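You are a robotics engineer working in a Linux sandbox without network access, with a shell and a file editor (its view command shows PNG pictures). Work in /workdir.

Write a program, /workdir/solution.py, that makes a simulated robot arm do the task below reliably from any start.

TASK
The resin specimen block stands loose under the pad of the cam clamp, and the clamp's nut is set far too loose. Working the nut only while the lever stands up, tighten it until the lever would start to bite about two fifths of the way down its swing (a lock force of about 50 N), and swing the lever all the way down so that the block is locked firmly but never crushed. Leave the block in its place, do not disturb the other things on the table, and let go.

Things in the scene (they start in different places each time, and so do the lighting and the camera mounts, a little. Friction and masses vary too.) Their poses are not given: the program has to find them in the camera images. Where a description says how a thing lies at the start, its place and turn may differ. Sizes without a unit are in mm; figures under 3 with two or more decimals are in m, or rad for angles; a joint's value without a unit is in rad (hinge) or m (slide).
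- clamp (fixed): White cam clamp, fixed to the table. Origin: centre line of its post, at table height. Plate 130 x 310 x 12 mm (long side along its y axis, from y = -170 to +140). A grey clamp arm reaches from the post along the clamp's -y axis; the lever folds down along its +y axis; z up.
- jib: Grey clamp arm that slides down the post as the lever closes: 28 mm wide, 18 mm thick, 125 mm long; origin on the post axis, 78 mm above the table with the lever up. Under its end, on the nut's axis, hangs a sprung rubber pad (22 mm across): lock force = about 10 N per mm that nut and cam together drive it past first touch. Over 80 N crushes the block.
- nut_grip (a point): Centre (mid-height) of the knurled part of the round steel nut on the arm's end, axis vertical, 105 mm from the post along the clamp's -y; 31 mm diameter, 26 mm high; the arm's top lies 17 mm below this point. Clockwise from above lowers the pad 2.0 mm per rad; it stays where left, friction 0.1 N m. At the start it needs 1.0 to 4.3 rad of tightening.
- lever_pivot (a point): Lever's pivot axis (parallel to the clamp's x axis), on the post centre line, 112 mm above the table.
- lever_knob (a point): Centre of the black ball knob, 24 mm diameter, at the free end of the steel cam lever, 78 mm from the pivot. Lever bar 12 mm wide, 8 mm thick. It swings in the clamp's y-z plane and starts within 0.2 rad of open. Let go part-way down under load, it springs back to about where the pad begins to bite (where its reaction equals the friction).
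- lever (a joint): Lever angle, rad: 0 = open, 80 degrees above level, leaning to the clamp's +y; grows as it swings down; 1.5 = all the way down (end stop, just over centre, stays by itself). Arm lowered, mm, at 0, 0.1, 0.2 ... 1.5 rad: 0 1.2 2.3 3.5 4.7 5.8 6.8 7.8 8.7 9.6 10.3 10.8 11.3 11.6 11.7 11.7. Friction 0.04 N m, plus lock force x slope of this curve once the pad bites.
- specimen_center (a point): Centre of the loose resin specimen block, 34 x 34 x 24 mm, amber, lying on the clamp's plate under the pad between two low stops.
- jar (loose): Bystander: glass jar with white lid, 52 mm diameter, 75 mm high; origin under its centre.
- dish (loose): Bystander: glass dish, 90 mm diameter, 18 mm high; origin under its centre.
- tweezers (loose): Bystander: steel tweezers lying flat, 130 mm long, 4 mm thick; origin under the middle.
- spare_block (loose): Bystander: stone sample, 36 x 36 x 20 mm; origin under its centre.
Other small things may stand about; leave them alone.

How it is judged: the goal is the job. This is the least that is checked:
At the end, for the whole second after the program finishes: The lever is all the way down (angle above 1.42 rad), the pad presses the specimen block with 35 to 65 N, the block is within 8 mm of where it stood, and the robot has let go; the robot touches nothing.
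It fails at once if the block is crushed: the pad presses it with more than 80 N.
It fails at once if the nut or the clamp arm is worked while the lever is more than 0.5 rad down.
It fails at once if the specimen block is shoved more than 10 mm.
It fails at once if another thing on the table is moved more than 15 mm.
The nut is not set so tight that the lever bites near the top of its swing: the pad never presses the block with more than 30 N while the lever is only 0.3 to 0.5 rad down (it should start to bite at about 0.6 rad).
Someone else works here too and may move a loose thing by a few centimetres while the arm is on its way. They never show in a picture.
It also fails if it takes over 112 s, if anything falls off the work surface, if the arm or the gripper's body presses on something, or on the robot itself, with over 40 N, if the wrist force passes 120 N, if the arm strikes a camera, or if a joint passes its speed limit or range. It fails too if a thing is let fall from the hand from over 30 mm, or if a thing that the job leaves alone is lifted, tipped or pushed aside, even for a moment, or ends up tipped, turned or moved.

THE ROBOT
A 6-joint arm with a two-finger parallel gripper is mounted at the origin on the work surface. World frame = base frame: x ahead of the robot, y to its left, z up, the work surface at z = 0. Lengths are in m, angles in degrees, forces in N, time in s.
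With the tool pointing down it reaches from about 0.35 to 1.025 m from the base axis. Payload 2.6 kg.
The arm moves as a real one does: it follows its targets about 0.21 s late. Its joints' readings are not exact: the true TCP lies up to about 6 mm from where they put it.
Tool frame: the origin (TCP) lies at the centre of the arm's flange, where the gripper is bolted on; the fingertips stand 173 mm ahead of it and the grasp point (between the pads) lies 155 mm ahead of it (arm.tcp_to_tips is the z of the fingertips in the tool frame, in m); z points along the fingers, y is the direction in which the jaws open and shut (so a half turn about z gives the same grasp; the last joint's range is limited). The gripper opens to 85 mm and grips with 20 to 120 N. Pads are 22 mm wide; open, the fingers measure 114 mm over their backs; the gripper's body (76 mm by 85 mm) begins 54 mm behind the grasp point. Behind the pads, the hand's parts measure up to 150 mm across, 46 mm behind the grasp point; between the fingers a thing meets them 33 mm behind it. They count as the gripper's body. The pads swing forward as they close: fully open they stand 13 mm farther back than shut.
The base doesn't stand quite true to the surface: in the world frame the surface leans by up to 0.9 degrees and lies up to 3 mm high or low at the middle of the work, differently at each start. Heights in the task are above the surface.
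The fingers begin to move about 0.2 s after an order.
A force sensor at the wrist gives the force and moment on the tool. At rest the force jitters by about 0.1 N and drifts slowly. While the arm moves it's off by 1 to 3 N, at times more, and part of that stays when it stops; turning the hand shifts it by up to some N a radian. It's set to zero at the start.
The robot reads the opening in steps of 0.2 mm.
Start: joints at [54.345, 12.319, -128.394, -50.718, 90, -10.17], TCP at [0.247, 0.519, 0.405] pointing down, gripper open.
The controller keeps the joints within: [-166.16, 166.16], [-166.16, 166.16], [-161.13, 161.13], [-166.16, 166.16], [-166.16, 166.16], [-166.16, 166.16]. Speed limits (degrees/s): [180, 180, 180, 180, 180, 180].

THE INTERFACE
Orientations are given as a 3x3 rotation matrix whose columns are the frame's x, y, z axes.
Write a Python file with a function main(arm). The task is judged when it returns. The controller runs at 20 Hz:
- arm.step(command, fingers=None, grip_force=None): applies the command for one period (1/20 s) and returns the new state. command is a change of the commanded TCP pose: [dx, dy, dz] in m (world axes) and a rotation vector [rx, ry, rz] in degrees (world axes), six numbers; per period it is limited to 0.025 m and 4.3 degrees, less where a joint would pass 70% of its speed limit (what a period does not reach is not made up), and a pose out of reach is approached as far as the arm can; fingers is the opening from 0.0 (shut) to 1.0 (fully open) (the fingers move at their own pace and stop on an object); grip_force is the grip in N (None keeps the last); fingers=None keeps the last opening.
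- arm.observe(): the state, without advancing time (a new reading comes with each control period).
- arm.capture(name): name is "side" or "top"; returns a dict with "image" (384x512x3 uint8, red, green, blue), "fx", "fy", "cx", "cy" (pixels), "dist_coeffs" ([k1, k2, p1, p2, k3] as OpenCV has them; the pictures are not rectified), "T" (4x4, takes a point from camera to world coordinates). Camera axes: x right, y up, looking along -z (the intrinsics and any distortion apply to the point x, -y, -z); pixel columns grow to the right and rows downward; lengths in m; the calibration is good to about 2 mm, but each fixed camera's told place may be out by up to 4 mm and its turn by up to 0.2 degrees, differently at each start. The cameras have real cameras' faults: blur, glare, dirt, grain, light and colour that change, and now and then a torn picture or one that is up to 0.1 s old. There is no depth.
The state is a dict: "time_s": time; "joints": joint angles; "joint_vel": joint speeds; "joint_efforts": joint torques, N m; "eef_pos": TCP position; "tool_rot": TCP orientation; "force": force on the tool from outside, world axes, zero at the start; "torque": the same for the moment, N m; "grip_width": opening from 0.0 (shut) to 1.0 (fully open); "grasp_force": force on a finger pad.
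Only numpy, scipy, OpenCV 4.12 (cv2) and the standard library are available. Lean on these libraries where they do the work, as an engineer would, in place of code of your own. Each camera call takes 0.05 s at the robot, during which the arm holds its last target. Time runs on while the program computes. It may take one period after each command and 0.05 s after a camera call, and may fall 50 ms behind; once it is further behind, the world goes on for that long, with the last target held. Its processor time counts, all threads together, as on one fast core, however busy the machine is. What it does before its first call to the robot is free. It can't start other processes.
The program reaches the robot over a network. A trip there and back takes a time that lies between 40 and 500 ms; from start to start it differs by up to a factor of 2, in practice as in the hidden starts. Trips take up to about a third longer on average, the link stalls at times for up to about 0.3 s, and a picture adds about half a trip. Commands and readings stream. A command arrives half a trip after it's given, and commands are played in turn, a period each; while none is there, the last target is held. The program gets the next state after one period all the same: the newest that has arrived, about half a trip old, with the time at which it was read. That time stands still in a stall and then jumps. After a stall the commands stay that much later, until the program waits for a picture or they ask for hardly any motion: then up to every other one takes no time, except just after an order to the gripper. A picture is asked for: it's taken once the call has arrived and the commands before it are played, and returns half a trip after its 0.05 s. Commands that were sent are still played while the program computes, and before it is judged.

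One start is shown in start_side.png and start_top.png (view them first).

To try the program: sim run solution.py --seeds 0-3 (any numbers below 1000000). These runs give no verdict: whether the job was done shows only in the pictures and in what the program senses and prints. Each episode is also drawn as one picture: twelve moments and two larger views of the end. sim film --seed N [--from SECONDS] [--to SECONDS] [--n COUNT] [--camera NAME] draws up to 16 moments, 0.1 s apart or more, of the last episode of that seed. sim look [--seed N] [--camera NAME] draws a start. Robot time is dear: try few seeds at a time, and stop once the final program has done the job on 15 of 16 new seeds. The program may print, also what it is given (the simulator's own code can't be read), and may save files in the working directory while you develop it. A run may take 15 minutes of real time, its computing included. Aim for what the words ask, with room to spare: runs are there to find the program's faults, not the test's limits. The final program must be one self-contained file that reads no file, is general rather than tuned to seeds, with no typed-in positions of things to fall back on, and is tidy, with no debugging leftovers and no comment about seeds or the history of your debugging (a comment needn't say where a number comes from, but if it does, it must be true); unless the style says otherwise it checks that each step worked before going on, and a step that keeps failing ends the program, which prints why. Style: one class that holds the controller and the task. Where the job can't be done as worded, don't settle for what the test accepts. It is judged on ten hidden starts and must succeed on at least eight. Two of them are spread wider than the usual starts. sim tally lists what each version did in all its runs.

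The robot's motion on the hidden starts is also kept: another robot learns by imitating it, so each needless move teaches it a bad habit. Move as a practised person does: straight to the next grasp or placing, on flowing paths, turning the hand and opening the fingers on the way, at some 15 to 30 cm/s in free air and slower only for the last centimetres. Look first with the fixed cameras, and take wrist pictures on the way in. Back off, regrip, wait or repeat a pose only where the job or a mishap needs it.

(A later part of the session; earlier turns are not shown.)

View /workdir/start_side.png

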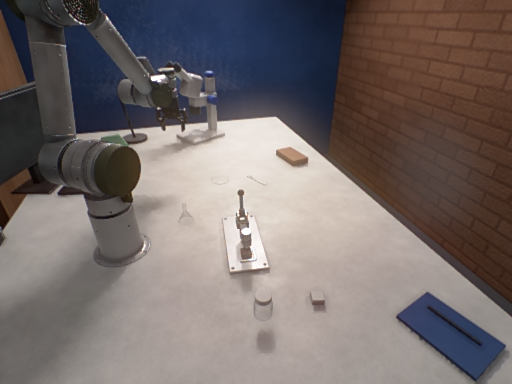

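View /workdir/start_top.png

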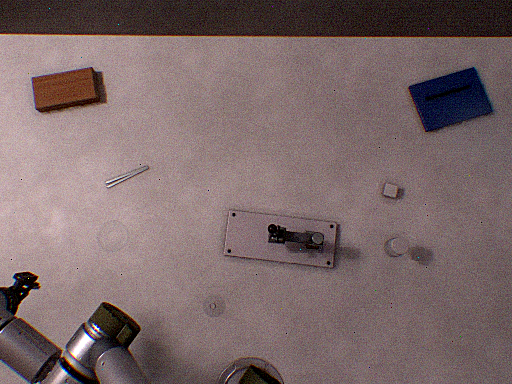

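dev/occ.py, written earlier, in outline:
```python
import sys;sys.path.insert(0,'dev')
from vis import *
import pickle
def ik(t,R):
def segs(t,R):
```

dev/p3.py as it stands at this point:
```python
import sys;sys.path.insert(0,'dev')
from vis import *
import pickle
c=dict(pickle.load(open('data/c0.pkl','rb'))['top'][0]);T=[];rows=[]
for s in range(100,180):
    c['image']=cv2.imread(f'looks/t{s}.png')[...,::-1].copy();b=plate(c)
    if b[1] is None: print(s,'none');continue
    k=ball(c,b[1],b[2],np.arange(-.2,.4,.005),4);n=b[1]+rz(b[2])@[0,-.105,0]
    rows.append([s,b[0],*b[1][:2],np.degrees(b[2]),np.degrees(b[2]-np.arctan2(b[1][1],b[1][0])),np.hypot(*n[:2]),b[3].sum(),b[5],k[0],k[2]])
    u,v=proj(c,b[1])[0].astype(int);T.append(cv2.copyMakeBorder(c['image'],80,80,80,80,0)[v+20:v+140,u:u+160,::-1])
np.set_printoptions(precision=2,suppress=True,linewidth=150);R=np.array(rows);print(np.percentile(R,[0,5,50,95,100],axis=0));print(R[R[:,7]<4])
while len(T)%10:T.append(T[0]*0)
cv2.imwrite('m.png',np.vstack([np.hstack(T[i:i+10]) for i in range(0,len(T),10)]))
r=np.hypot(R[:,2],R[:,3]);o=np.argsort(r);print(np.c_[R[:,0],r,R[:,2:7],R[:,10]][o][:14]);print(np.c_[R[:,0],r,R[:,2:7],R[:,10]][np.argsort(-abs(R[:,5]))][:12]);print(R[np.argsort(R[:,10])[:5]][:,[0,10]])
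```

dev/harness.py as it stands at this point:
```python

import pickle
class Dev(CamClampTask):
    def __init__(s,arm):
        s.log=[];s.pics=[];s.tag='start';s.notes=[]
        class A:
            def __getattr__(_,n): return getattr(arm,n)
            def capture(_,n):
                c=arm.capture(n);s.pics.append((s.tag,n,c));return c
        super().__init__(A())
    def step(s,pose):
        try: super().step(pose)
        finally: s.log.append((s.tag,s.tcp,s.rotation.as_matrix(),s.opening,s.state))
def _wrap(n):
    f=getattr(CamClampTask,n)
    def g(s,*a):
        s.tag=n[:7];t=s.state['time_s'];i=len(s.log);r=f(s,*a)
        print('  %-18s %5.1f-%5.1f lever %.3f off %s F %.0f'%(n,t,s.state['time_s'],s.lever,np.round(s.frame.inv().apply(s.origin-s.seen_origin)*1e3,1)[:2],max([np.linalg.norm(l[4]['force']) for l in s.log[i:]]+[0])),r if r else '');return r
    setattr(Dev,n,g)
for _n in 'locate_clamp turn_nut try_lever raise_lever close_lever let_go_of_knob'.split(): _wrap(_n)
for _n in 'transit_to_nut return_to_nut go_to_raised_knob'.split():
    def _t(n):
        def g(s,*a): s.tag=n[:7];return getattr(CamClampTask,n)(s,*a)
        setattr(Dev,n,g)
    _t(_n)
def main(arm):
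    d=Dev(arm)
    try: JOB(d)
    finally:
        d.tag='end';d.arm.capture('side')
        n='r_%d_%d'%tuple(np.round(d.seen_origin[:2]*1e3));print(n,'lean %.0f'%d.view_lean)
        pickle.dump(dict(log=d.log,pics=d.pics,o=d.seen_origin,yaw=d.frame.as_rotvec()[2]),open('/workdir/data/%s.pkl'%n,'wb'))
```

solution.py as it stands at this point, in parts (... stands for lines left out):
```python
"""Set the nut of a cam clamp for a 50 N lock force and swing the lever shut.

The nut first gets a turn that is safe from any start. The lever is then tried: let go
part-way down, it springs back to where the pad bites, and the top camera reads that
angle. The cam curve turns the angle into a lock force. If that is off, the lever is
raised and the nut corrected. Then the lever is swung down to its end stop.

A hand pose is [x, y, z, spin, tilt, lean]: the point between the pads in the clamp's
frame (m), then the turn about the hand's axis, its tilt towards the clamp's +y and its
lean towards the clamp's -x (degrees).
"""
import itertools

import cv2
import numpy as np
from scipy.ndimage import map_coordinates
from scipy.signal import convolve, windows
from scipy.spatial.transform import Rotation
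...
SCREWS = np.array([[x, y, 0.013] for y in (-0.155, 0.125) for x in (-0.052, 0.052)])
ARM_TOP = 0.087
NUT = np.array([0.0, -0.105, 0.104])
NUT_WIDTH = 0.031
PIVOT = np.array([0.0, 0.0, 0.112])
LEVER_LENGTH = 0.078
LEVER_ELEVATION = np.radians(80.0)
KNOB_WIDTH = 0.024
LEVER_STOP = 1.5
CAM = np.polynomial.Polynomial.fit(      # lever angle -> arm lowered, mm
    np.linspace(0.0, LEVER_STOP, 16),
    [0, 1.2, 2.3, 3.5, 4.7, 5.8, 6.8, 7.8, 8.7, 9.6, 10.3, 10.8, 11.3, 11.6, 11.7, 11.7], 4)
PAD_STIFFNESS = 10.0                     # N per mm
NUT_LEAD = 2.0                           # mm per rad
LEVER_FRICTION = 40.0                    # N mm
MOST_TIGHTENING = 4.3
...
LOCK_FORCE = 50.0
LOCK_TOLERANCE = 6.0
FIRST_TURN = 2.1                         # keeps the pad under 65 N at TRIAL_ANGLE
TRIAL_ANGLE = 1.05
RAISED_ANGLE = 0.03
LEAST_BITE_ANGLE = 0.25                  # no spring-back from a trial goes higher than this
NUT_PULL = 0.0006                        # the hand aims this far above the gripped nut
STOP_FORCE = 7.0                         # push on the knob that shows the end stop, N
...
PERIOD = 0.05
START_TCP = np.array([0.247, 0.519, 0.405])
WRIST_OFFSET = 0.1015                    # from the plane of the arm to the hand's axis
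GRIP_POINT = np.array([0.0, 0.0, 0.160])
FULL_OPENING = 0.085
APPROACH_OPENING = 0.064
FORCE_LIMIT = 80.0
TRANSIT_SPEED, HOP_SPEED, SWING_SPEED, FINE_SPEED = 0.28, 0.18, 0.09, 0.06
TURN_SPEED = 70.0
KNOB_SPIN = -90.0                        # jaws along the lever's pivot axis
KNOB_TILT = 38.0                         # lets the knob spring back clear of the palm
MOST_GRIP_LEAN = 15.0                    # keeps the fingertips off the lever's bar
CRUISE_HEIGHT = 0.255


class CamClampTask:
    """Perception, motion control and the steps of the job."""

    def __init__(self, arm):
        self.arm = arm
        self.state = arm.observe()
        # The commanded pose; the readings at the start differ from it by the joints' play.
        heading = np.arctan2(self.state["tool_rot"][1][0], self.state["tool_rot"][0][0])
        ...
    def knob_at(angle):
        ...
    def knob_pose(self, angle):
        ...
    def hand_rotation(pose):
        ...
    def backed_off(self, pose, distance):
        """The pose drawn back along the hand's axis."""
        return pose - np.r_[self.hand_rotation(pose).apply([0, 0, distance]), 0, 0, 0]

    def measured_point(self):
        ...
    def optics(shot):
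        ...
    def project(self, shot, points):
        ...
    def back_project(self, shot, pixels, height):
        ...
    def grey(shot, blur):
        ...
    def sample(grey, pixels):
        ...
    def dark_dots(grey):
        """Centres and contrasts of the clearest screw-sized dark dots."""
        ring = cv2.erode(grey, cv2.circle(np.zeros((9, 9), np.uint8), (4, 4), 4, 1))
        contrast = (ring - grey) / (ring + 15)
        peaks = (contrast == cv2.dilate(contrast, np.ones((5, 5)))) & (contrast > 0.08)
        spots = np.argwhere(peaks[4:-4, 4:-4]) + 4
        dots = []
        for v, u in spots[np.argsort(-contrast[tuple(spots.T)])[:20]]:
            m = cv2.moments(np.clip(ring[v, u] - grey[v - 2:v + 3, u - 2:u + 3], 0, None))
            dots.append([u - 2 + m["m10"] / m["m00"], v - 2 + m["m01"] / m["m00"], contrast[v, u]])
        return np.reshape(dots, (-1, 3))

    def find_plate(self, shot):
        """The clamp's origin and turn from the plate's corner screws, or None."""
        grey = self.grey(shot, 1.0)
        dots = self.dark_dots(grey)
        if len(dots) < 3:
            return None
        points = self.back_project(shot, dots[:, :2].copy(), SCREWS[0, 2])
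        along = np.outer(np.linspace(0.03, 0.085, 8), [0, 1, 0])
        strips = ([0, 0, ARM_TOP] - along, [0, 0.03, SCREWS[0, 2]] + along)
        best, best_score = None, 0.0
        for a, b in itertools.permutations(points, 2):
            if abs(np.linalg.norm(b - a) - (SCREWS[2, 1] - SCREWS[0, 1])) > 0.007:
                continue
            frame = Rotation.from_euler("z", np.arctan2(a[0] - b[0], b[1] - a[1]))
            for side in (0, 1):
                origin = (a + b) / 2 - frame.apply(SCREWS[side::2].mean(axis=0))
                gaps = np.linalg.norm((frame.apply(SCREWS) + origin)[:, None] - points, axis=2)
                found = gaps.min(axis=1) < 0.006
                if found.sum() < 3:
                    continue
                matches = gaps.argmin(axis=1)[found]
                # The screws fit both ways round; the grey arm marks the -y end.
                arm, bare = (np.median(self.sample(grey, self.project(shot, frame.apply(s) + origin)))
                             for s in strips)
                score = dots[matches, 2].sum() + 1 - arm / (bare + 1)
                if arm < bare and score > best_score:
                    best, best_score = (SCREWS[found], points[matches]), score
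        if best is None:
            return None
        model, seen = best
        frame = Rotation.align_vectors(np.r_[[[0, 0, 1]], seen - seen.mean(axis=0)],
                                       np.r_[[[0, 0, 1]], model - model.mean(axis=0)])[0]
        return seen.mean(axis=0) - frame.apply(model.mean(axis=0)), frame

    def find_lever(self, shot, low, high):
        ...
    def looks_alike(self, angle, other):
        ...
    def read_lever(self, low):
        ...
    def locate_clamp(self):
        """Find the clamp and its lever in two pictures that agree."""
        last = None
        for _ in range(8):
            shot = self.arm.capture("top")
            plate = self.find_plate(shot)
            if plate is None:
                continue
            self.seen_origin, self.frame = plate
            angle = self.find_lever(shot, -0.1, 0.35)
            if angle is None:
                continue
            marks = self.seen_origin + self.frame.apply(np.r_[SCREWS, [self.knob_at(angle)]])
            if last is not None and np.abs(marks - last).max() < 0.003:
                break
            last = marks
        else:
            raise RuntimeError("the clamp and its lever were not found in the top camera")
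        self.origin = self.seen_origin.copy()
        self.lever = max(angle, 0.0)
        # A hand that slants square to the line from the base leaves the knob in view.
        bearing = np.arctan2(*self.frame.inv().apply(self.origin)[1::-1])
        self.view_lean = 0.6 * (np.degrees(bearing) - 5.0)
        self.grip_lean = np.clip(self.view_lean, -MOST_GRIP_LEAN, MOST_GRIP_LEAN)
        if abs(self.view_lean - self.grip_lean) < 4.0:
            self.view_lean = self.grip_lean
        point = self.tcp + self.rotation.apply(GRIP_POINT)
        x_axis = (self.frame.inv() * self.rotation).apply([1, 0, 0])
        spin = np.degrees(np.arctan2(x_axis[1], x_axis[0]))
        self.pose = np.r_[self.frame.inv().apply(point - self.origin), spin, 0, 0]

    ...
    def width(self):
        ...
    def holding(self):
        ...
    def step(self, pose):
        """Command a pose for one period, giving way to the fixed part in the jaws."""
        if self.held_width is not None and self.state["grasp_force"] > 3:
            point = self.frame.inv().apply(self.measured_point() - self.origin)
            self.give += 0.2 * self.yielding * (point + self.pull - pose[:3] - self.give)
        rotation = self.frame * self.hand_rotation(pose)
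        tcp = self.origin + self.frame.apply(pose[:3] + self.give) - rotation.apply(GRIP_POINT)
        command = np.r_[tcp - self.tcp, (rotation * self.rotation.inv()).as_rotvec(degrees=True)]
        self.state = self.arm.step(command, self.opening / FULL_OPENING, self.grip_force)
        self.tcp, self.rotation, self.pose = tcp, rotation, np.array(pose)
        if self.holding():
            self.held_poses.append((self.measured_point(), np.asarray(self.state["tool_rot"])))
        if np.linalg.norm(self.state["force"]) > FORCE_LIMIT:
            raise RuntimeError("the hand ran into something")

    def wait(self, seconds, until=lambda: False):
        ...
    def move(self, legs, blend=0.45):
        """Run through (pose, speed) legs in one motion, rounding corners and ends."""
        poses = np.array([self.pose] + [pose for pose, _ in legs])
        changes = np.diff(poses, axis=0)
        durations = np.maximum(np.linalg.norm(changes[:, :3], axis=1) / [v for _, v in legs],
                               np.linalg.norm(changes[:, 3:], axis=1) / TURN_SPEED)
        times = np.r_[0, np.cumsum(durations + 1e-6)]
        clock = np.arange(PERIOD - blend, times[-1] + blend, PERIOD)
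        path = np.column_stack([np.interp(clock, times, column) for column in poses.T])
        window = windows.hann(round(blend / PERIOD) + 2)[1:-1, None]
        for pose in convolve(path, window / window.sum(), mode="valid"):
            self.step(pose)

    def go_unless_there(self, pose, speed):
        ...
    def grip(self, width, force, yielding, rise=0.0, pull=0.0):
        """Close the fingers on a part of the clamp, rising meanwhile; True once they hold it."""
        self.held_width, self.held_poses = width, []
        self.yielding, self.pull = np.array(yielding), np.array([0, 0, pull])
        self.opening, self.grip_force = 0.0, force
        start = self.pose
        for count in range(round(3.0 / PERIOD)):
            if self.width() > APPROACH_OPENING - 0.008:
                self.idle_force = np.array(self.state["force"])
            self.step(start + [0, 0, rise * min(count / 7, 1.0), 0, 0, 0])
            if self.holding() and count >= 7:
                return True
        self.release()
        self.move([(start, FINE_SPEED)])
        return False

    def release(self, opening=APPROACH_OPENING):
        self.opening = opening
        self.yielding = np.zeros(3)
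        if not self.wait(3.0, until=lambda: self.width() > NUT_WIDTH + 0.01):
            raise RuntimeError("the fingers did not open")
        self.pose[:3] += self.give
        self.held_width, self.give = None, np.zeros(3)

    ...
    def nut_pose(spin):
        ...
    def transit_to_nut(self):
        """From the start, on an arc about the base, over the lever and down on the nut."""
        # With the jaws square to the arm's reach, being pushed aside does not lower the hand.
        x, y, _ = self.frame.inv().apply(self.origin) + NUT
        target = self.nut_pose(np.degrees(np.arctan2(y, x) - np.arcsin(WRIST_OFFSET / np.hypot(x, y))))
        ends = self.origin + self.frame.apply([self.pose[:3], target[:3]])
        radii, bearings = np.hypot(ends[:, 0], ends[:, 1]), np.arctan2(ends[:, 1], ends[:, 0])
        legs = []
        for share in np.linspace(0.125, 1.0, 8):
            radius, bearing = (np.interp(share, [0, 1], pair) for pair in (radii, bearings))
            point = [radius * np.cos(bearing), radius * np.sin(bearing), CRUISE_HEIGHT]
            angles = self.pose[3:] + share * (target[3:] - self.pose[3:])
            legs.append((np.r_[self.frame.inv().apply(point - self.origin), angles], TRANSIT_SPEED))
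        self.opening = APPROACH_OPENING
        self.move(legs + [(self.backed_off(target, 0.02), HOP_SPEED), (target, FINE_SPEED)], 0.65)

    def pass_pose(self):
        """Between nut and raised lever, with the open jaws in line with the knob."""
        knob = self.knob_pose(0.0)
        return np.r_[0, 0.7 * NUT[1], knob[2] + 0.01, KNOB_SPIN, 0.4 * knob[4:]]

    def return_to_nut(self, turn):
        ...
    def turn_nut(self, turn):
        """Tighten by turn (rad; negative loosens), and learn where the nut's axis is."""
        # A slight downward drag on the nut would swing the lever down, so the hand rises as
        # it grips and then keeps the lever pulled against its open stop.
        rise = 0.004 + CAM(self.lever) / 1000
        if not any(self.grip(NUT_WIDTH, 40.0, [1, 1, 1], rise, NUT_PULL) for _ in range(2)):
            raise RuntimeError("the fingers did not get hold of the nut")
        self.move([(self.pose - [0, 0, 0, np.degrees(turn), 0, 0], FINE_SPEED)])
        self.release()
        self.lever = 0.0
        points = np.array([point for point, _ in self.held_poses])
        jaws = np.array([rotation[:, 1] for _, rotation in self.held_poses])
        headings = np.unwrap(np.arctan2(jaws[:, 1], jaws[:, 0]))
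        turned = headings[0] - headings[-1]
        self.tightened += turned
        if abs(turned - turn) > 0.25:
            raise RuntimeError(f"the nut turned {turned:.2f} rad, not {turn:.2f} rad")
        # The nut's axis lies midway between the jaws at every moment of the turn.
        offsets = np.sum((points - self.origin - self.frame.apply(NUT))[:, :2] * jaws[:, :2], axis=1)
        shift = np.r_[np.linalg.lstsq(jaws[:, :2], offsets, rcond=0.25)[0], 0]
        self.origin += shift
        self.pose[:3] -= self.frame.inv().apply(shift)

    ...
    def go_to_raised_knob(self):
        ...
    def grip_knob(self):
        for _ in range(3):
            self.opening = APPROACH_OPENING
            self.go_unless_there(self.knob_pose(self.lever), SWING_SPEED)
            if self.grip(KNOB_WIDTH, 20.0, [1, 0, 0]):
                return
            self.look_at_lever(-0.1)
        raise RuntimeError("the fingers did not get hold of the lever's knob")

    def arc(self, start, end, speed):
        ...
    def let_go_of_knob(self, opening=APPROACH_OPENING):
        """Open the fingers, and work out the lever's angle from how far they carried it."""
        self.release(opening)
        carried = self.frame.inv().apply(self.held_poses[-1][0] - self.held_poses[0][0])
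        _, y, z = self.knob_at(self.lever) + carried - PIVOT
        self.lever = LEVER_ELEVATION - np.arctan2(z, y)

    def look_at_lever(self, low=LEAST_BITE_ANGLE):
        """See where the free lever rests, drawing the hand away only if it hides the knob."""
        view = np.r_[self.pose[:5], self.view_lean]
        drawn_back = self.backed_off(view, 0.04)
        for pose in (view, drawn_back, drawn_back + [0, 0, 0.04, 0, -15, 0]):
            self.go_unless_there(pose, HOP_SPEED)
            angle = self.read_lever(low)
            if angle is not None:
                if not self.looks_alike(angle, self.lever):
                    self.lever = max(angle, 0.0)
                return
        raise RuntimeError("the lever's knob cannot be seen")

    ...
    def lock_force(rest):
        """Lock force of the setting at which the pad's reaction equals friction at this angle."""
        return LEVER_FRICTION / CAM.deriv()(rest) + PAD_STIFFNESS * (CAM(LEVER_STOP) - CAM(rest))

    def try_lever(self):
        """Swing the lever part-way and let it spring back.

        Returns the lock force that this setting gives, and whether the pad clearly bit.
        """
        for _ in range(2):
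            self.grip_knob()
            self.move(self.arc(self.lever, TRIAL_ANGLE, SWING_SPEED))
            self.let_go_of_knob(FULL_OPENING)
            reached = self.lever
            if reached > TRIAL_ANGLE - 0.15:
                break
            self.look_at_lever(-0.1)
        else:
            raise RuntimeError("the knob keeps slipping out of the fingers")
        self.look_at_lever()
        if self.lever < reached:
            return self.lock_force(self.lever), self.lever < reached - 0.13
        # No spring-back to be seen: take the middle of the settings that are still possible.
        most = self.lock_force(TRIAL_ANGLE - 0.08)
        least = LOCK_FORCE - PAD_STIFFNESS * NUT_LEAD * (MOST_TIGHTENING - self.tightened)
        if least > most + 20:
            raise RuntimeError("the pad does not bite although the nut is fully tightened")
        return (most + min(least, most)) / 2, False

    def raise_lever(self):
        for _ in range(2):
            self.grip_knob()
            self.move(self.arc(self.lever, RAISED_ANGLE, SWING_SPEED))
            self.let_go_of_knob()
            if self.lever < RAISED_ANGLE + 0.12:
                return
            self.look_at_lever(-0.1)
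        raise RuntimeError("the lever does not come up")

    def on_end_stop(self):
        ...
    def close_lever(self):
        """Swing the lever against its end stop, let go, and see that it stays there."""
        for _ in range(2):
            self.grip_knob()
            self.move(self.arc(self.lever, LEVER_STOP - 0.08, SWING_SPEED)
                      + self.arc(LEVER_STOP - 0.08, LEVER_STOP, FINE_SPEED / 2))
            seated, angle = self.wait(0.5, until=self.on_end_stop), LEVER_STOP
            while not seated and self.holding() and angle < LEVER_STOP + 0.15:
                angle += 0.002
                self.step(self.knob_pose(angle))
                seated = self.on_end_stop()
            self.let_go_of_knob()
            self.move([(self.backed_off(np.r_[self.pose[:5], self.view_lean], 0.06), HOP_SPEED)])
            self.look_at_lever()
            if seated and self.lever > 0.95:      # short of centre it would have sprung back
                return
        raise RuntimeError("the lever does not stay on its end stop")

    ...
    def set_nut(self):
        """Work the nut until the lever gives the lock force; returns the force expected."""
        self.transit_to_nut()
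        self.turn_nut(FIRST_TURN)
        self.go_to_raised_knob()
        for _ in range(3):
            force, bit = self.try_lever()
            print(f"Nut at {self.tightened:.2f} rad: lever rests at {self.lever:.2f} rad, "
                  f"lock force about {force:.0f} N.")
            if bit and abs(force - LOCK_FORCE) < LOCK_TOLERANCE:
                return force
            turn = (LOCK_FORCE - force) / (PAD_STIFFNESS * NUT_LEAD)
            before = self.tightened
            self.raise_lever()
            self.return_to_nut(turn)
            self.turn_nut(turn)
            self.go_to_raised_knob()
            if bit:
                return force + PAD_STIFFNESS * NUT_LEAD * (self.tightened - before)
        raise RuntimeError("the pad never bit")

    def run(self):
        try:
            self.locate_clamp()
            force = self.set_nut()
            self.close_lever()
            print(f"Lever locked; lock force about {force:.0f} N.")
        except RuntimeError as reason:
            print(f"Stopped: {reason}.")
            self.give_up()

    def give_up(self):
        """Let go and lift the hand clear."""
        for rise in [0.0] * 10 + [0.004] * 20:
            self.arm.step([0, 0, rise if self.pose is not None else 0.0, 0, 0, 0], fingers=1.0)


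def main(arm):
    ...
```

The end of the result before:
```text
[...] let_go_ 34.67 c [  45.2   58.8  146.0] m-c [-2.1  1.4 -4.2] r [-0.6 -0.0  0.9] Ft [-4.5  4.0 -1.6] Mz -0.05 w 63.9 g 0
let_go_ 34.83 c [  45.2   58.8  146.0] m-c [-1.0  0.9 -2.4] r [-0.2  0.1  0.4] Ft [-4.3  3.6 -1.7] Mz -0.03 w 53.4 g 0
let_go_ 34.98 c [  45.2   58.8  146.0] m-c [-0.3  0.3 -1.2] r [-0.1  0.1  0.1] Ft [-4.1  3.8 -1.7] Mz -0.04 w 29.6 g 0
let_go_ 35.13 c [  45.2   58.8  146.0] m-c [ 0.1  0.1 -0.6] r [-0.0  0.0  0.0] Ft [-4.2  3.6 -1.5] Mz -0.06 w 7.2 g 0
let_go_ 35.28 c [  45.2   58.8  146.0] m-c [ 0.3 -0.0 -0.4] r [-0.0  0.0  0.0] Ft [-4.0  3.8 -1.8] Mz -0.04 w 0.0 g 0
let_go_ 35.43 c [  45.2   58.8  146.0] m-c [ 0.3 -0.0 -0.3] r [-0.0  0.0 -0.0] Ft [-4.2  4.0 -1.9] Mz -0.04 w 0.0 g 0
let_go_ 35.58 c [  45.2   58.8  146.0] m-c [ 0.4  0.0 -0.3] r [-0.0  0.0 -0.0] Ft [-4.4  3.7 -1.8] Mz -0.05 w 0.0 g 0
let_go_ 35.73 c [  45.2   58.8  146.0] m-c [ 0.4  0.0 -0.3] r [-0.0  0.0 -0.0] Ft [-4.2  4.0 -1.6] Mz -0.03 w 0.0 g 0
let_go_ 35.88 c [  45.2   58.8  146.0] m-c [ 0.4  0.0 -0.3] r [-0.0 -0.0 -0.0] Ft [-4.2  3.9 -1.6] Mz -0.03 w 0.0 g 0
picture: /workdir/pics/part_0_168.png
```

```bash
cd /workdir; cat > solution.py <<'E'
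"""Set the nut of a cam clamp for a 50 N lock force and swing the lever shut.

The nut first gets a turn that is safe from any start. The lever is then tried: let go
part-way down, it springs back to where the pad bites, and the top camera reads that
angle. The cam curve turns the angle into a lock force. If that is off, the lever is
raised and the nut corrected. Then the lever is swung down to its end stop.

A hand pose is [x, y, z, spin, tilt, lean]: the point between the pads in the clamp's
frame (m), then the turn about the hand's axis, its tilt towards the clamp's +y and its
lean towards the clamp's -x (degrees).
"""
import itertools

import cv2
import numpy as np
from scipy.ndimage import map_coordinates
from scipy.optimize import brentq
from scipy.signal import convolve, windows
from scipy.spatial.transform import Rotation

# The clamp, in its own frame (m, rad).
SCREWS = np.array([[x, y, 0.013] for y in (-0.155, 0.125) for x in (-0.052, 0.052)])
ARM_TOP = 0.087
NUT = np.array([0.0, -0.105, 0.104])
NUT_WIDTH = 0.031
PIVOT = np.array([0.0, 0.0, 0.112])
LEVER_LENGTH = 0.078
LEVER_ELEVATION = np.radians(80.0)
KNOB_WIDTH = 0.024
LEVER_STOP = 1.5
CAM = np.polynomial.Polynomial.fit(      # lever angle -> arm lowered, mm
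    np.linspace(0.0, LEVER_STOP, 16),
    [0, 1.2, 2.3, 3.5, 4.7, 5.8, 6.8, 7.8, 8.7, 9.6, 10.3, 10.8, 11.3, 11.6, 11.7, 11.7], 4)
PAD_STIFFNESS = 10.0                     # N per mm
NUT_LEAD = 2.0                           # mm per rad
LEVER_FRICTION = 40.0                    # N mm
MOST_TIGHTENING = 4.3

# The plan.
LOCK_FORCE = 50.0
LOCK_TOLERANCE = 6.0
FIRST_TURN = 2.1                         # keeps the pad under 65 N at TRIAL_ANGLE
TRIAL_ANGLE = 1.05
LEAST_BITE_ANGLE = 0.25                  # the lever never springs back higher than this
RAISED_ANGLE = 0.03
STOP_FORCE = 7.0                         # push on the knob that shows the end stop, N

# The robot (m, degrees, N, s).
PERIOD = 0.05
START_TCP = np.array([0.247, 0.519, 0.405])
SHOULDER_HEIGHT, WRIST_OFFSET, WRIST_LINK, FLANGE_LINK = 0.3252, 0.1015, 0.2344, 0.0647
LEAST_REACH = 0.162                      # shoulder to wrist, just short of the elbow's limit
GRIP_POINT = np.array([0.0, 0.0, 0.160])
FULL_OPENING, APPROACH_OPENING = 0.085, 0.064
GRIP_FORCE = 22.0
FORCE_LIMIT = 80.0
TRANSIT_SPEED, HOP_SPEED, SWING_SPEED, FINE_SPEED = 0.28, 0.18, 0.09, 0.06
FREE_TURN_SPEED, NUT_TURN_SPEED = 72.0, 55.0
CRUISE_HEIGHT = 0.255
KNOB_SPIN = -90.0                        # jaws along the lever's pivot axis
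KNOB_TILT = 38.0                         # lets the knob spring back clear of the palm
MOST_GRIP_LEAN = 15.0                    # keeps the fingertips off the lever's bar


class CamClampTask:
    """Perception, motion control and the steps of the job."""

    def __init__(self, arm):
        self.arm = arm
        self.state = arm.observe()
        # The commanded pose; the readings at the start differ from it by the joints' play.
        heading = np.arctan2(self.state["tool_rot"][1][0], self.state["tool_rot"][0][0])
        self.tcp = START_TCP
        self.rotation = Rotation.from_euler("ZX", [heading, np.pi])
        self.pose = None
        self.opening = FULL_OPENING
        self.shot = None                             # latest picture from the top camera
        self.seen_origin = self.seen_frame = None    # the clamp as the camera has it
        self.origin = self.frame = None              # the clamp as the arm feels it
        self.grip_lean = self.view_lean = 0.0
        self.lever = 0.0                             # best knowledge of the lever's angle
        self.tightened = 0.0
        self.held_width = None                       # width of the part being gripped
        self.held = []                               # hand readings while it is held
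        self.follow = None                           # rule for giving way to that part
        self.give = np.zeros(3)                      # how far the hand has given way
        self.idle_force = np.zeros(3)                # force reading just before the grip

    # ------------------------------------------------------------------ geometry

    @staticmethod
    def knob_at(angle):
        elevation = LEVER_ELEVATION - np.asarray(angle, float)
        return PIVOT + LEVER_LENGTH * np.stack(
            [np.zeros_like(elevation), np.cos(elevation), np.sin(elevation)], axis=-1)

    def knob_pose(self, angle):
        return np.r_[self.knob_at(angle), KNOB_SPIN, KNOB_TILT, self.grip_lean]

    @staticmethod
    def nut_pose(spin):
        return np.r_[NUT + [0, 0, 0.008], spin, 0, 0]      # fingertips well above the arm

    def pass_pose(self):
        """Between nut and raised lever, with the open jaws in line with the knob."""
        knob = self.knob_pose(0.0)
        return np.r_[0, 0.7 * NUT[1], knob[2] + 0.01, KNOB_SPIN, 0.4 * knob[4:]]

    @staticmethod
    def hand_rotation(pose):
        spin, tilt, lean = pose[3:]
        return (Rotation.from_euler("XYZ", [-tilt, -lean, spin], degrees=True)
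                * Rotation.from_euler("X", np.pi))

    def backed_off(self, pose, distance):
        """The pose drawn back along the hand's axis."""
        return pose - np.r_[self.hand_rotation(pose).apply([0, 0, distance]), 0, 0, 0]

    @staticmethod
    def arm_normal(point):
        """Normal of the arm's plane when the hand's axis meets the wrist at this point."""
        bearing = np.arctan2(point[1], point[0]) - np.arcsin(WRIST_OFFSET / np.hypot(*point[:2]))
        return np.array([-np.sin(bearing), np.cos(bearing), 0.0])

    def within_reach(self, point, rotation):
        """The rotation, slanted away from the base as far as the elbow's limit demands."""
        axis = self.arm_normal(point)

        def slanted(angle):
            return Rotation.from_rotvec(angle * axis) * rotation

        def room(angle):
            forward = slanted(angle).apply([0, 0, 1])
            centre = point - (GRIP_POINT[2] + FLANGE_LINK) * forward
            normal = self.arm_normal(centre)
            link = np.cross(forward, normal)
            wrist = centre - WRIST_OFFSET * normal - WRIST_LINK * link / np.linalg.norm(link)
            return np.linalg.norm(wrist - [0, 0, SHOULDER_HEIGHT]) - LEAST_REACH

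        if room(0.0) >= 0:
            return rotation
        if room(0.35) < 0:
            raise RuntimeError("the clamp stands too close to the robot's base")
        return slanted(brentq(room, 0.0, 0.35, xtol=1e-4))

    # ---------------------------------------------------------------- perception

    def optics(self):
        shot = self.shot
        matrix = np.array([[shot["fx"], 0, shot["cx"]], [0, shot["fy"], shot["cy"]], [0, 0, 1]])
        return matrix, np.asarray(shot["dist_coeffs"], float)

    def project(self, points):
        local = (points - self.shot["T"][:3, 3]) @ self.shot["T"][:3, :3] * [1, -1, -1]
        return cv2.projectPoints(local, np.zeros(3), np.zeros(3), *self.optics())[0][:, 0]

    def back_project(self, pixels, height):
        flat = cv2.undistortPoints(pixels[:, None], *self.optics())[:, 0]
        rays = np.c_[flat[:, 0], -flat[:, 1], -np.ones(len(flat))] @ self.shot["T"][:3, :3].T
        eye = self.shot["T"][:3, 3]
        return eye + rays * (height - eye[2]) / rays[:, 2:]

    def clamp_pixels(self, points):
        return self.project(self.seen_origin + self.seen_frame.apply(points))

    def pixels_apart(self, angle, other):
        """How far apart the knob shows in the picture at two lever angles."""
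        return np.linalg.norm(np.subtract(*self.clamp_pixels(self.knob_at([angle, other]))))

    def grey(self, blur):
        image = cv2.cvtColor(self.shot["image"], cv2.COLOR_RGB2GRAY).astype(np.float32)
        return cv2.GaussianBlur(image, (0, 0), blur)

    @staticmethod
    def sample(grey, pixels):
        return map_coordinates(grey, [pixels[..., 1], pixels[..., 0]], order=1)

    @staticmethod
    def dark_dots(grey):
        """Centres and contrasts of the clearest screw-sized dark dots."""
        ring = cv2.erode(grey, cv2.circle(np.zeros((9, 9), np.uint8), (4, 4), 4, 1))
        contrast = (ring - grey) / (ring + 15)
        peaks = (contrast == cv2.dilate(contrast, np.ones((5, 5)))) & (contrast > 0.08)
        spots = np.argwhere(peaks[4:-4, 4:-4]) + 4
        dots = []
        for v, u in spots[np.argsort(-contrast[tuple(spots.T)])[:20]]:
            m = cv2.moments(np.clip(ring[v, u] - grey[v - 2:v + 3, u - 2:u + 3], 0, None))
            dots.append([u - 2 + m["m10"] / m["m00"], v - 2 + m["m01"] / m["m00"], contrast[v, u]])
        return np.reshape(dots, (-1, 3))

    def find_plate(self):
        """The clamp's origin and turn from the plate's corner screws, or None."""
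        grey = self.grey(1.0)
        dots = self.dark_dots(grey)
        if len(dots) < 3:
            return None
        points = self.back_project(dots[:, :2].copy(), SCREWS[0, 2])
        along = np.outer(np.linspace(0.03, 0.085, 8), [0, 1, 0])
        strips = ([0, 0, ARM_TOP] - along, [0, 0.03, SCREWS[0, 2]] + along)
        best, best_score = None, 0.0
        for a, b in itertools.permutations(points, 2):
            if abs(np.linalg.norm(b - a) - (SCREWS[2, 1] - SCREWS[0, 1])) > 0.007:
                continue
            frame = Rotation.from_euler("z", np.arctan2(a[0] - b[0], b[1] - a[1]))
            for side in (0, 1):
                origin = (a + b) / 2 - frame.apply(SCREWS[side::2].mean(axis=0))
                gaps = np.linalg.norm((frame.apply(SCREWS) + origin)[:, None] - points, axis=2)
                found = gaps.min(axis=1) < 0.006
                if found.sum() < 3:
                    continue
                matches = gaps.argmin(axis=1)[found]
                # The screws fit both ways round; the grey arm marks the -y end.
                arm, bare = (np.median(self.sample(grey, self.project(frame.apply(s) + origin)))
                             for s in strips)
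                score = dots[matches, 2].sum() + 1 - arm / (bare + 1)
                if arm < bare and score > best_score:
                    best, best_score = (SCREWS[found], points[matches]), score
        if best is None:
            return None
        model, seen = best
        frame = Rotation.align_vectors(np.r_[[[0, 0, 1]], seen - seen.mean(axis=0)],
                                       np.r_[[[0, 0, 1]], model - model.mean(axis=0)])[0]
        return seen.mean(axis=0) - frame.apply(model.mean(axis=0)), frame

    def find_knob(self, low, high, slack):
        """Lever angle and sideways offset at which the knob's dark disc shows, or None."""
        angles = np.arange(low, high, 0.005)
        offsets = np.arange(-slack, slack + 1e-6, 0.0005)
        points = self.knob_at(angles)[:, None] + np.outer(offsets, [1, 0, 0])
        pixels = self.clamp_pixels(points.reshape(-1, 3))
        middle = self.knob_at((low + high) / 2)
        radius = np.linalg.norm(np.subtract(*self.clamp_pixels([middle, middle + [KNOB_WIDTH / 2, 0, 0]])))
        around = np.linspace(0, 2 * np.pi, 24, endpoint=False)
        spokes = np.c_[np.cos(around), np.sin(around)]
        grey = self.grey(0.6)
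        inside, outside = (self.sample(grey, pixels[:, None] + r * spokes)
                           for r in (radius - 1.2, radius + 1.2))
        edge = (outside - inside) / (outside + inside + 10)
        best = edge.mean(axis=1).argmax()
        if edge[best].mean() < 0.13 or np.percentile(edge[best], 30) < 0.07:
            return None
        return np.array([angles[best // len(offsets)], offsets[best % len(offsets)]])

    def read_knob(self, low, high, slack=0.001):
        """What find_knob gives, once two pictures agree on it, or None."""
        last = None
        for _ in range(4):
            self.shot = self.arm.capture("top")
            knob = self.find_knob(low, high, slack)
            if knob is None:
                continue
            if last is not None and self.pixels_apart(knob[0], last[0]) < 0.7:
                return (knob + last) / 2
            last = knob
        return None

    def allow_for_slope(self, knob, true_angle):
        """Tip the camera's model of the clamp so that its knob stands where it was seen."""
        angle, offset = knob
        seen = self.knob_at(angle) + [offset, 0, 0]
        self.seen_frame = self.seen_frame * Rotation.align_vectors([seen], [self.knob_at(true_angle)])[0]

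    def locate_clamp(self):
        """Find the clamp and its lever in two pictures that agree."""
        last = None
        for _ in range(8):
            self.shot = self.arm.capture("top")
            plate = self.find_plate()
            if plate is None:
                continue
            self.seen_origin, self.seen_frame = plate
            knob = self.find_knob(-0.1, 0.35, 0.005)
            if knob is None:
                continue
            marks = self.clamp_pixels(np.r_[SCREWS, [self.knob_at(knob[0])]])
            if last is not None and np.abs(marks - last).max() < 1.0:
                break
            last = marks
        else:
            raise RuntimeError("the clamp and its lever were not found in the top camera")
        self.origin, self.frame = plate
        self.lever = max(knob[0], 0.0)
        self.allow_for_slope(knob, knob[0])
        # A hand that slants square to the line from the base leaves the knob in view.
        x, y, _ = self.frame.inv().apply(self.origin)
        self.view_lean = 0.6 * (np.degrees(np.arctan2(y, x)) - 5.0)
        self.grip_lean = np.clip(self.view_lean, -MOST_GRIP_LEAN, MOST_GRIP_LEAN)
        if abs(self.view_lean - self.grip_lean) < 4.0:
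            self.view_lean = self.grip_lean
        point = self.frame.inv().apply(self.tcp + self.rotation.apply(GRIP_POINT) - self.origin)
        x, y, _ = (self.frame.inv() * self.rotation).apply([1, 0, 0])
        self.pose = np.r_[point, np.degrees(np.arctan2(y, x)), 0, 0]

    # ---------------------------------------------------------------- controller

    def hand_reading(self):
        """Measured grip point and direction across the pads, in the clamp's frame."""
        rotation = np.asarray(self.state["tool_rot"])
        point = self.state["eef_pos"] + rotation @ GRIP_POINT
        return self.frame.inv().apply([point - self.origin, rotation[:, 0]])

    def width(self):
        return self.state["grip_width"] * FULL_OPENING

    def holding(self):
        return (self.held_width is not None and self.state["grasp_force"] > 8
                and abs(self.width() - self.held_width) < 0.0045)

    def lift_force(self):
        """Upward force on the hand from the part it holds."""
        return self.state["force"][2] - self.idle_force[2]

    def step(self, pose):
        """Command a pose for one period, giving way to the part in the jaws."""
        if self.follow is not None and self.state["grasp_force"] > 3:
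            self.give += 0.5 * (self.follow(pose) - pose[:3] - self.give)
        point = self.origin + self.frame.apply(pose[:3] + self.give)
        rotation = self.within_reach(point, self.frame * self.hand_rotation(pose))
        tcp = point - rotation.apply(GRIP_POINT)
        command = np.r_[tcp - self.tcp, (rotation * self.rotation.inv()).as_rotvec(degrees=True)]
        self.state = self.arm.step(command, self.opening / FULL_OPENING, GRIP_FORCE)
        self.tcp, self.rotation, self.pose = tcp, rotation, np.array(pose)
        if self.holding():
            self.held.append(self.hand_reading())
        if np.linalg.norm(self.state["force"]) > FORCE_LIMIT:
            raise RuntimeError("the hand ran into something")

    def wait(self, seconds, until):
        for _ in range(round(seconds / PERIOD)):
            if until():
                return True
            self.step(self.pose)
        return until()

    def move(self, legs, blend=0.45, turn_speed=FREE_TURN_SPEED):
        """Run through (pose, speed) legs in one motion, rounding corners and ends."""
        poses = np.array([self.pose] + [pose for pose, _ in legs])
        changes = np.diff(poses, axis=0)
        durations = np.maximum(np.linalg.norm(changes[:, :3], axis=1) / [v for _, v in legs],
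                               np.linalg.norm(changes[:, 3:], axis=1) / turn_speed)
        times = np.r_[0, np.cumsum(durations + 1e-6)]
        clock = np.arange(PERIOD - blend, times[-1] + blend, PERIOD)
        path = np.column_stack([np.interp(clock, times, column) for column in poses.T])
        window = windows.hann(round(blend / PERIOD) + 2)[1:-1, None]
        for pose in convolve(path, window / window.sum(), mode="valid"):
            self.step(pose)

    def go_unless_there(self, pose, speed):
        if np.abs(pose - self.pose).max() > 0.002:
            self.move([(pose, speed)])

    def grip(self, width, follow, rise=0.0):
        """Close the fingers on a part of the clamp, rising meanwhile; True once they hold it."""
        self.held_width, self.held, self.follow, self.opening = width, [], follow, 0.0
        start = self.pose
        for count in range(round(3.0 / PERIOD)):
            if self.width() > APPROACH_OPENING - 0.008:
                self.idle_force = np.array(self.state["force"])
            self.step(start + [0, 0, rise * min(count / 7, 1.0), 0, 0, 0])
            if self.holding() and count >= 7:
                return True
            if self.width() < width / 2:
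                break
        self.release()
        self.go_unless_there(start, FINE_SPEED)
        return False

    def start_opening(self, opening=APPROACH_OPENING):
        self.opening, self.follow = opening, None
        self.step(self.pose)

    def release(self, opening=APPROACH_OPENING):
        self.start_opening(opening)
        if not self.wait(3.0, until=lambda: self.width() > NUT_WIDTH + 0.01):
            raise RuntimeError("the fingers did not open")
        self.pose[:3] += self.give
        self.held_width, self.give = None, np.zeros(3)

    # ------------------------------------------------------------------- the nut

    def transit_to_nut(self):
        """From the start, on an arc about the base, over the lever and down on the nut."""
        # With the jaws square to the arm's plane, being pushed aside does not lower the hand.
        x, y, _ = self.frame.inv().apply(self.arm_normal(self.origin + self.frame.apply(NUT)))
        target = self.nut_pose(np.degrees(np.arctan2(-x, y)))
        ends = self.origin + self.frame.apply([self.pose[:3], target[:3]])
        radii, bearings = np.hypot(ends[:, 0], ends[:, 1]), np.arctan2(ends[:, 1], ends[:, 0])
        legs = []
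        for share in np.linspace(0.125, 1.0, 8):
            radius, bearing = (np.interp(share, [0, 1], pair) for pair in (radii, bearings))
            point = [radius * np.cos(bearing), radius * np.sin(bearing), CRUISE_HEIGHT]
            angles = self.pose[3:] + share * (target[3:] - self.pose[3:])
            legs.append((np.r_[self.frame.inv().apply(point - self.origin), angles], TRANSIT_SPEED))
        self.opening = APPROACH_OPENING
        self.move(legs + [(self.backed_off(target, 0.02), HOP_SPEED), (target, FINE_SPEED)], 0.65)

    def return_to_nut(self, turn):
        target = self.nut_pose(KNOB_SPIN + np.degrees(max(turn, 0.0)))      # within joint range
        self.move([(self.pass_pose(), HOP_SPEED), (self.backed_off(target, 0.02), HOP_SPEED),
                   (target, FINE_SPEED)])

    def off_centre(self):
        """How far across the pads the grip point is from the nut's axis, by the circle it draws."""
        if not self.held:
            return 0.0
        points, across = np.swapaxes(self.held - np.mean(self.held, axis=0), 0, 1)[..., :2]
        return np.sum(points * across) / (np.sum(across ** 2) + 0.04)

    def follow_nut(self, pose):
        """Circle with the nut, and aim a little above it for a light upward pull."""
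        point, across = self.hand_reading()
        ahead = (self.hand_rotation(pose).apply([1, 0, 0]) - across) * [1, 1, 0]
        return point + self.off_centre() * ahead + [0, 0, 0.0006]

    def turn_nut(self, turn, sight_lever=False):
        """Tighten by turn (rad; negative loosens), and learn where the nut's axis is."""
        # A slight downward drag on the nut would swing the lever down, so the hand rises as
        # it grips and then keeps the lever pulled against its open stop.
        rise = 0.004 + CAM(self.lever) / 1000
        if not any(self.grip(NUT_WIDTH, self.follow_nut, rise) for _ in range(2)):
            raise RuntimeError("the fingers did not get hold of the nut")
        self.move([(self.pose - [0, 0, 0, np.degrees(turn), 0, 0], FINE_SPEED)],
                  turn_speed=NUT_TURN_SPEED)
        if not self.holding():
            raise RuntimeError("the nut slipped out of the fingers")
        self.lever = 0.0
        if sight_lever and self.lift_force() < -3.0:
            self.start_opening()
            knob = self.read_knob(-0.1, 0.35, 0.002)
            if knob is not None and abs(knob[0]) < 0.05:
                self.allow_for_slope(knob, 0.0)
        self.release()
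        (x0, y0, _), (x1, y1, _) = self.held[0][1], self.hand_reading()[1]
        turned = np.arctan2(x1 * y0 - y1 * x0, x1 * x0 + y1 * y0)
        self.tightened += turned
        if abs(turned - turn) > 0.2:
            raise RuntimeError(f"the nut turned {turned:.2f} rad, not {turn:.2f} rad")
        point, across = np.mean(self.held, axis=0)
        shift = (point - self.off_centre() * across - NUT) * [1, 1, 0]
        self.origin = self.origin + self.frame.apply(shift)
        self.pose[:3] -= shift

    # ----------------------------------------------------------------- the lever

    def go_to_raised_knob(self):
        target = self.knob_pose(self.lever)
        self.move([(self.backed_off(self.pose, 0.02), HOP_SPEED), (self.pass_pose(), HOP_SPEED),
                   (target + [0, -0.015, 0.01, 0, 0, 0], HOP_SPEED), (target, FINE_SPEED)])

    def follow_knob(self, pose):
        """Give way along the pivot's axis only."""
        return np.r_[self.hand_reading()[0][0], pose[1:3]]

    def grip_knob(self):
        for _ in range(3):
            self.opening = APPROACH_OPENING
            self.go_unless_there(self.knob_pose(self.lever), SWING_SPEED)
            if self.grip(KNOB_WIDTH, self.follow_knob):
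                return
            self.look_at_lever()
        raise RuntimeError("the fingers did not get hold of the lever's knob")

    def arc(self, start, end, speed):
        return [(self.knob_pose(angle), speed) for angle in np.linspace(start, end, 16)[1:]]

    def let_go_of_knob(self, opening=APPROACH_OPENING):
        """Open the fingers, and work out the lever's angle from how far they carried it."""
        self.release(opening)
        _, y, z = self.knob_at(self.lever) + self.held[-1][0] - self.held[0][0] - PIVOT
        self.lever = LEVER_ELEVATION - np.arctan2(z, y)

    def look_at_lever(self, low=-0.1, high=LEVER_STOP):
        """See where the free lever rests, drawing the hand away only if it hides the knob."""
        view = np.r_[self.pose[:5], self.view_lean]
        drawn_back = self.backed_off(view, 0.04)
        for pose in (view, drawn_back, drawn_back + [0, 0, 0.04, 0, -15, 0]):
            self.go_unless_there(pose, HOP_SPEED)
            knob = self.read_knob(low, high)
            if knob is not None:
                if self.pixels_apart(knob[0], self.lever) > 0.8:
                    self.lever = max(knob[0], 0.0)
                return
        raise RuntimeError("the lever's knob cannot be seen")

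    @staticmethod
    def lock_force(rest):
        """Lock force of the setting at which the pad's reaction equals friction at this angle."""
        return LEVER_FRICTION / CAM.deriv()(rest) + PAD_STIFFNESS * (CAM(LEVER_STOP) - CAM(rest))

    def try_lever(self):
        """Swing the lever part-way and let it spring back.

        Returns the lock force that this setting gives, and whether the pad clearly bit.
        """
        for _ in range(2):
            self.grip_knob()
            self.move(self.arc(self.lever, TRIAL_ANGLE, SWING_SPEED))
            self.let_go_of_knob(FULL_OPENING)
            reached = self.lever
            if reached > TRIAL_ANGLE - 0.15:
                break
            self.look_at_lever()
        else:
            raise RuntimeError("the knob keeps slipping out of the fingers")
        self.look_at_lever(LEAST_BITE_ANGLE, reached + 0.1)
        if self.lever < reached:
            return self.lock_force(self.lever), self.pixels_apart(self.lever, reached) > 1.6
        # No spring-back to be seen: take the middle of the settings that are still possible.
        most = self.lock_force(TRIAL_ANGLE - 0.08)
        least = LOCK_FORCE - PAD_STIFFNESS * NUT_LEAD * (MOST_TIGHTENING - self.tightened)
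        if least > most + 20:
            raise RuntimeError("the pad does not bite although the nut is fully tightened")
        return (most + min(least, most)) / 2, False

    def raise_lever(self):
        for _ in range(2):
            self.grip_knob()
            self.move(self.arc(self.lever, RAISED_ANGLE, SWING_SPEED))
            self.let_go_of_knob()
            if self.lever < RAISED_ANGLE + 0.12:
                return
            self.look_at_lever()
        raise RuntimeError("the lever does not come up")

    def on_end_stop(self):
        nearly_down = self.hand_reading()[0][2] < self.knob_at(LEVER_STOP - 0.08)[2]
        return self.holding() and nearly_down and self.lift_force() > STOP_FORCE

    def close_lever(self):
        """Swing the lever against its end stop, let go, and see that it stays there."""
        for _ in range(2):
            self.grip_knob()
            self.move(self.arc(self.lever, LEVER_STOP - 0.08, SWING_SPEED)
                      + self.arc(LEVER_STOP - 0.08, LEVER_STOP, FINE_SPEED / 2))
            seated, angle = self.wait(0.3, until=self.on_end_stop), LEVER_STOP
            while not seated and self.holding() and angle < LEVER_STOP + 0.15:
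                angle += 0.002
                self.step(self.knob_pose(angle))
                seated = self.on_end_stop()
            self.let_go_of_knob()
            self.move([(self.backed_off(np.r_[self.pose[:5], self.view_lean], 0.06), HOP_SPEED)])
            self.look_at_lever(LEAST_BITE_ANGLE)
            if seated and self.lever > 0.95:      # short of centre it would have sprung back
                return
        raise RuntimeError("the lever does not stay on its end stop")

    # ------------------------------------------------------------------- the job

    def set_nut(self):
        """Work the nut until the lever gives the lock force; returns the force expected."""
        self.transit_to_nut()
        # On a clamp turned far to the left, the wrist hides the knob from here.
        self.turn_nut(FIRST_TURN, sight_lever=self.view_lean > -12.0)
        self.go_to_raised_knob()
        for _ in range(3):
            force, bit = self.try_lever()
            print(f"Nut at {self.tightened:.2f} rad: lever rests at {self.lever:.2f} rad, "
                  f"lock force about {force:.0f} N.")
            if bit and abs(force - LOCK_FORCE) < LOCK_TOLERANCE:
                return force
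            turn = (LOCK_FORCE - force) / (PAD_STIFFNESS * NUT_LEAD)
            before = self.tightened
            self.raise_lever()
            self.return_to_nut(turn)
            self.turn_nut(turn)
            self.go_to_raised_knob()
            if bit:
                return force + PAD_STIFFNESS * NUT_LEAD * (self.tightened - before)
        raise RuntimeError("the pad never bit")

    def give_up(self):
        """Let go and lift the hand clear."""
        if self.pose is not None:
            for rise in [0.0] * 10 + [0.004] * 20:
                self.arm.step([0, 0, rise, 0, 0, 0], fingers=1.0)

    def run(self):
        try:
            self.locate_clamp()
            force = self.set_nut()
            self.close_lever()
            print(f"Lever locked; lock force about {force:.0f} N.")
        except RuntimeError as reason:
            print(f"Stopped: {reason}.")
            self.give_up()


def main(arm):
    CamClampTask(arm).run()
E
sed -i 's/def g(s,\*a):/def g(s,*a,**k):/; s/r=f(s,\*a)/r=f(s,*a,**k)/; s/yaw=d.frame.as_rotvec()\[2\]/yaw=d.frame.as_rotvec()[2],sf=d.seen_frame.as_rotvec()/' dev/harness.py
sed -i "s/print(n,'lean %.0f'%d.view_lean)/print(n,'lean %.0f'%d.view_lean,'slope',np.degrees((d.frame.inv()*d.seen_frame).as_rotvec()).round(2),'J',np.min([l[4]['joints'] for l in d.log],0).round()[2],np.max([l[4]['joints'] for l in d.log],0).round()[5],'pics',len(d.pics)-1)/" dev/harness.py
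cat > dev/off.py <<'E'
import sys,pickle,time;sys.path.insert(0,'.');sys.path.insert(0,'dev')
from solution import *
from occ import ik
np.set_printoptions(precision=3,suppress=True,linewidth=170)
class A:
    def __init__(s,p): s.p=iter(p)
    def observe(s): return pickle.load(open('data/c0.pkl','rb'))['s'][0]
    def capture(s,n): return next(s.p)
for f in('r_494_42','r_416_-111','r_545_-87'):
    P=[c for t,n,c in pickle.load(open(f'data/{f}.pkl','rb'))['pics'] if n=='top'];t=CamClampTask(A(P));t.locate_clamp();print(f,t.lever,np.degrees((t.frame.inv()*t.seen_frame).as_rotvec()))
    for t.shot in P[2::3]: print('   ',t.find_knob(-.1,1.5,.001),t.find_knob(-.1,1.5,.004))
# reach guard
for r,rel in((.437,43),(.40,50),(.40,-45),(.42,-45),(.42,0)):
    t.origin=np.array([r,0,0]);t.frame=Rotation.from_euler('z',rel,degrees=True);t.grip_lean=np.clip(-.6*(rel+5),-15,15);out=[]
    for p in [t.nut_pose(0),t.pass_pose()]+[t.knob_pose(a) for a in(0,.6,1.05,1.55)]:
        P=t.origin+t.frame.apply(p[:3]);R0=t.frame*t.hand_rotation(p);t0=time.time();R=t.within_reach(P,R0);dt=time.time()-t0
        out.append('%.0f/%.1f'%(ik(P-R.apply(GRIP_POINT),R.as_matrix())[0][2],np.degrees((R*R0.inv()).magnitude())))
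    print(r,rel,out,round(dt,4))
E
python3 dev/off.py
```

```text
r_494_42 0.06000000000000014 [-0.     0.302 -0.029]
    [0.695 0.001] [0.695 0.001]
    [ 1.455 -0.001] [ 1.455 -0.001]
    [ 1.455 -0.001] [ 1.455 -0.001]
    [1.47 0.  ] [1.47 0.  ]
r_416_-111 0.10500000000000018 [-0.    -0.151  0.017]
    [-0.025  0.   ] [-0.025  0.   ]
    [ 0.975 -0.001] [ 0.975 -0.001]
    [0.59 0.  ] [0.59 0.  ]
    [-0.02   0.001] [-0.02   0.001]
    [-0.02   0.001] [-0.02   0.001]
    [ 0.805 -0.001] [ 0.805 -0.001]
    [0.515 0.   ] [0.515 0.   ]
    [0.59 0.  ] [0.59 0.  ]
r_545_-87 0.0200000000000001 [ 0.    -0.604  0.048]
    [-0.015 -0.001] [-0.015 -0.001]
    [ 0.62  -0.001] [ 0.62  -0.001]
    [ 0.69  -0.001] [ 0.69  -0.001]
    [-0.005 -0.001] [-0.005 -0.001]
    [0. 0.] [0. 0.]
    [ 0.805 -0.001] [ 0.805 -0.001]
    [ 0.52  -0.001] [ 0.52  -0.001]
    [ 0.61  -0.001] [ 0.61  -0.001]
0.437 43 ['-143/0.0', '-149/0.0', '-159/0.0', '-159/6.1', '-159/8.2', '-159/6.4'] 0.0004
Traceback (most recent call last):
  File "/workdir/dev/off.py", line 16, in <module>
    P=t.origin+t.frame.apply(p[:3]);R0=t.frame*t.hand_rotation(p);t0=time.time();R=t.within_reach(P,R0);dt=time.time()-t0
                                                                                   ~~~~~~~~~~~~~~^^^^^^
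  File "/workdir/solution.py", line 143, in within_reach
    raise RuntimeError("the clamp stands too close to the robot's base")
RuntimeError: the clamp stands too close to the robot's base
```

```bash
cd /workdir; sed -i 's/LEAST_REACH = 0.162 /LEAST_REACH = 0.157 /; s/room(0.35) < 0/room(0.5) < 0/; s/brentq(room, 0.0, 0.35/brentq(room, 0.0, 0.5/' solution.py; sed -i 's/^for r,rel in.*/for r,rel in itertools.product((.39,.41,.43,.45),(-50,-35,0,30,42,52)):/; s/^for f in(.*/for f in("r_494_42",):/' dev/off.py; python3 dev/off.py | tail -24
```

```text
r_494_42 0.06000000000000014 [-0.     0.302 -0.029]
    [0.695 0.001] [0.695 0.001]
    [ 1.455 -0.001] [ 1.455 -0.001]
    [ 1.455 -0.001] [ 1.455 -0.001]
    [1.47 0.  ] [1.47 0.  ]
0.39 -50 ['-160/16.8', '-160/0.2', '-139/0.0', '-135/0.0', '-133/0.0', '-134/0.0'] 0.0
0.39 -35 ['-160/12.7', '-160/2.8', '-148/0.0', '-143/0.0', '-141/0.0', '-142/0.0'] 0.0001
0.39 0 ['-160/0.0', '-159/0.0', '-153/0.0', '-151/0.0', '-150/0.0', '-151/0.0'] 0.0
0.39 30 ['-152/0.0', '-156/0.0', '-160/0.0', '-160/0.5', '-160/1.3', '-160/1.7'] 0.0003
0.39 42 ['-150/0.0', '-156/0.0', '-160/12.0', '-160/15.0', '-160/17.4', '-160/19.1'] 0.0004
Traceback (most recent call last):
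  File "/workdir/dev/off.py", line 16, in <module>
    P=t.origin+t.frame.apply(p[:3]);R0=t.frame*t.hand_rotation(p);t0=time.time();R=t.within_reach(P,R0);dt=time.time()-t0
                                                                                   ~~~~~~~~~~~~~~^^^^^^
  File "/workdir/solution.py", line 143, in within_reach
    raise RuntimeError("the clamp stands too close to the robot's base")
RuntimeError: the clamp stands too close to the robot's base
```

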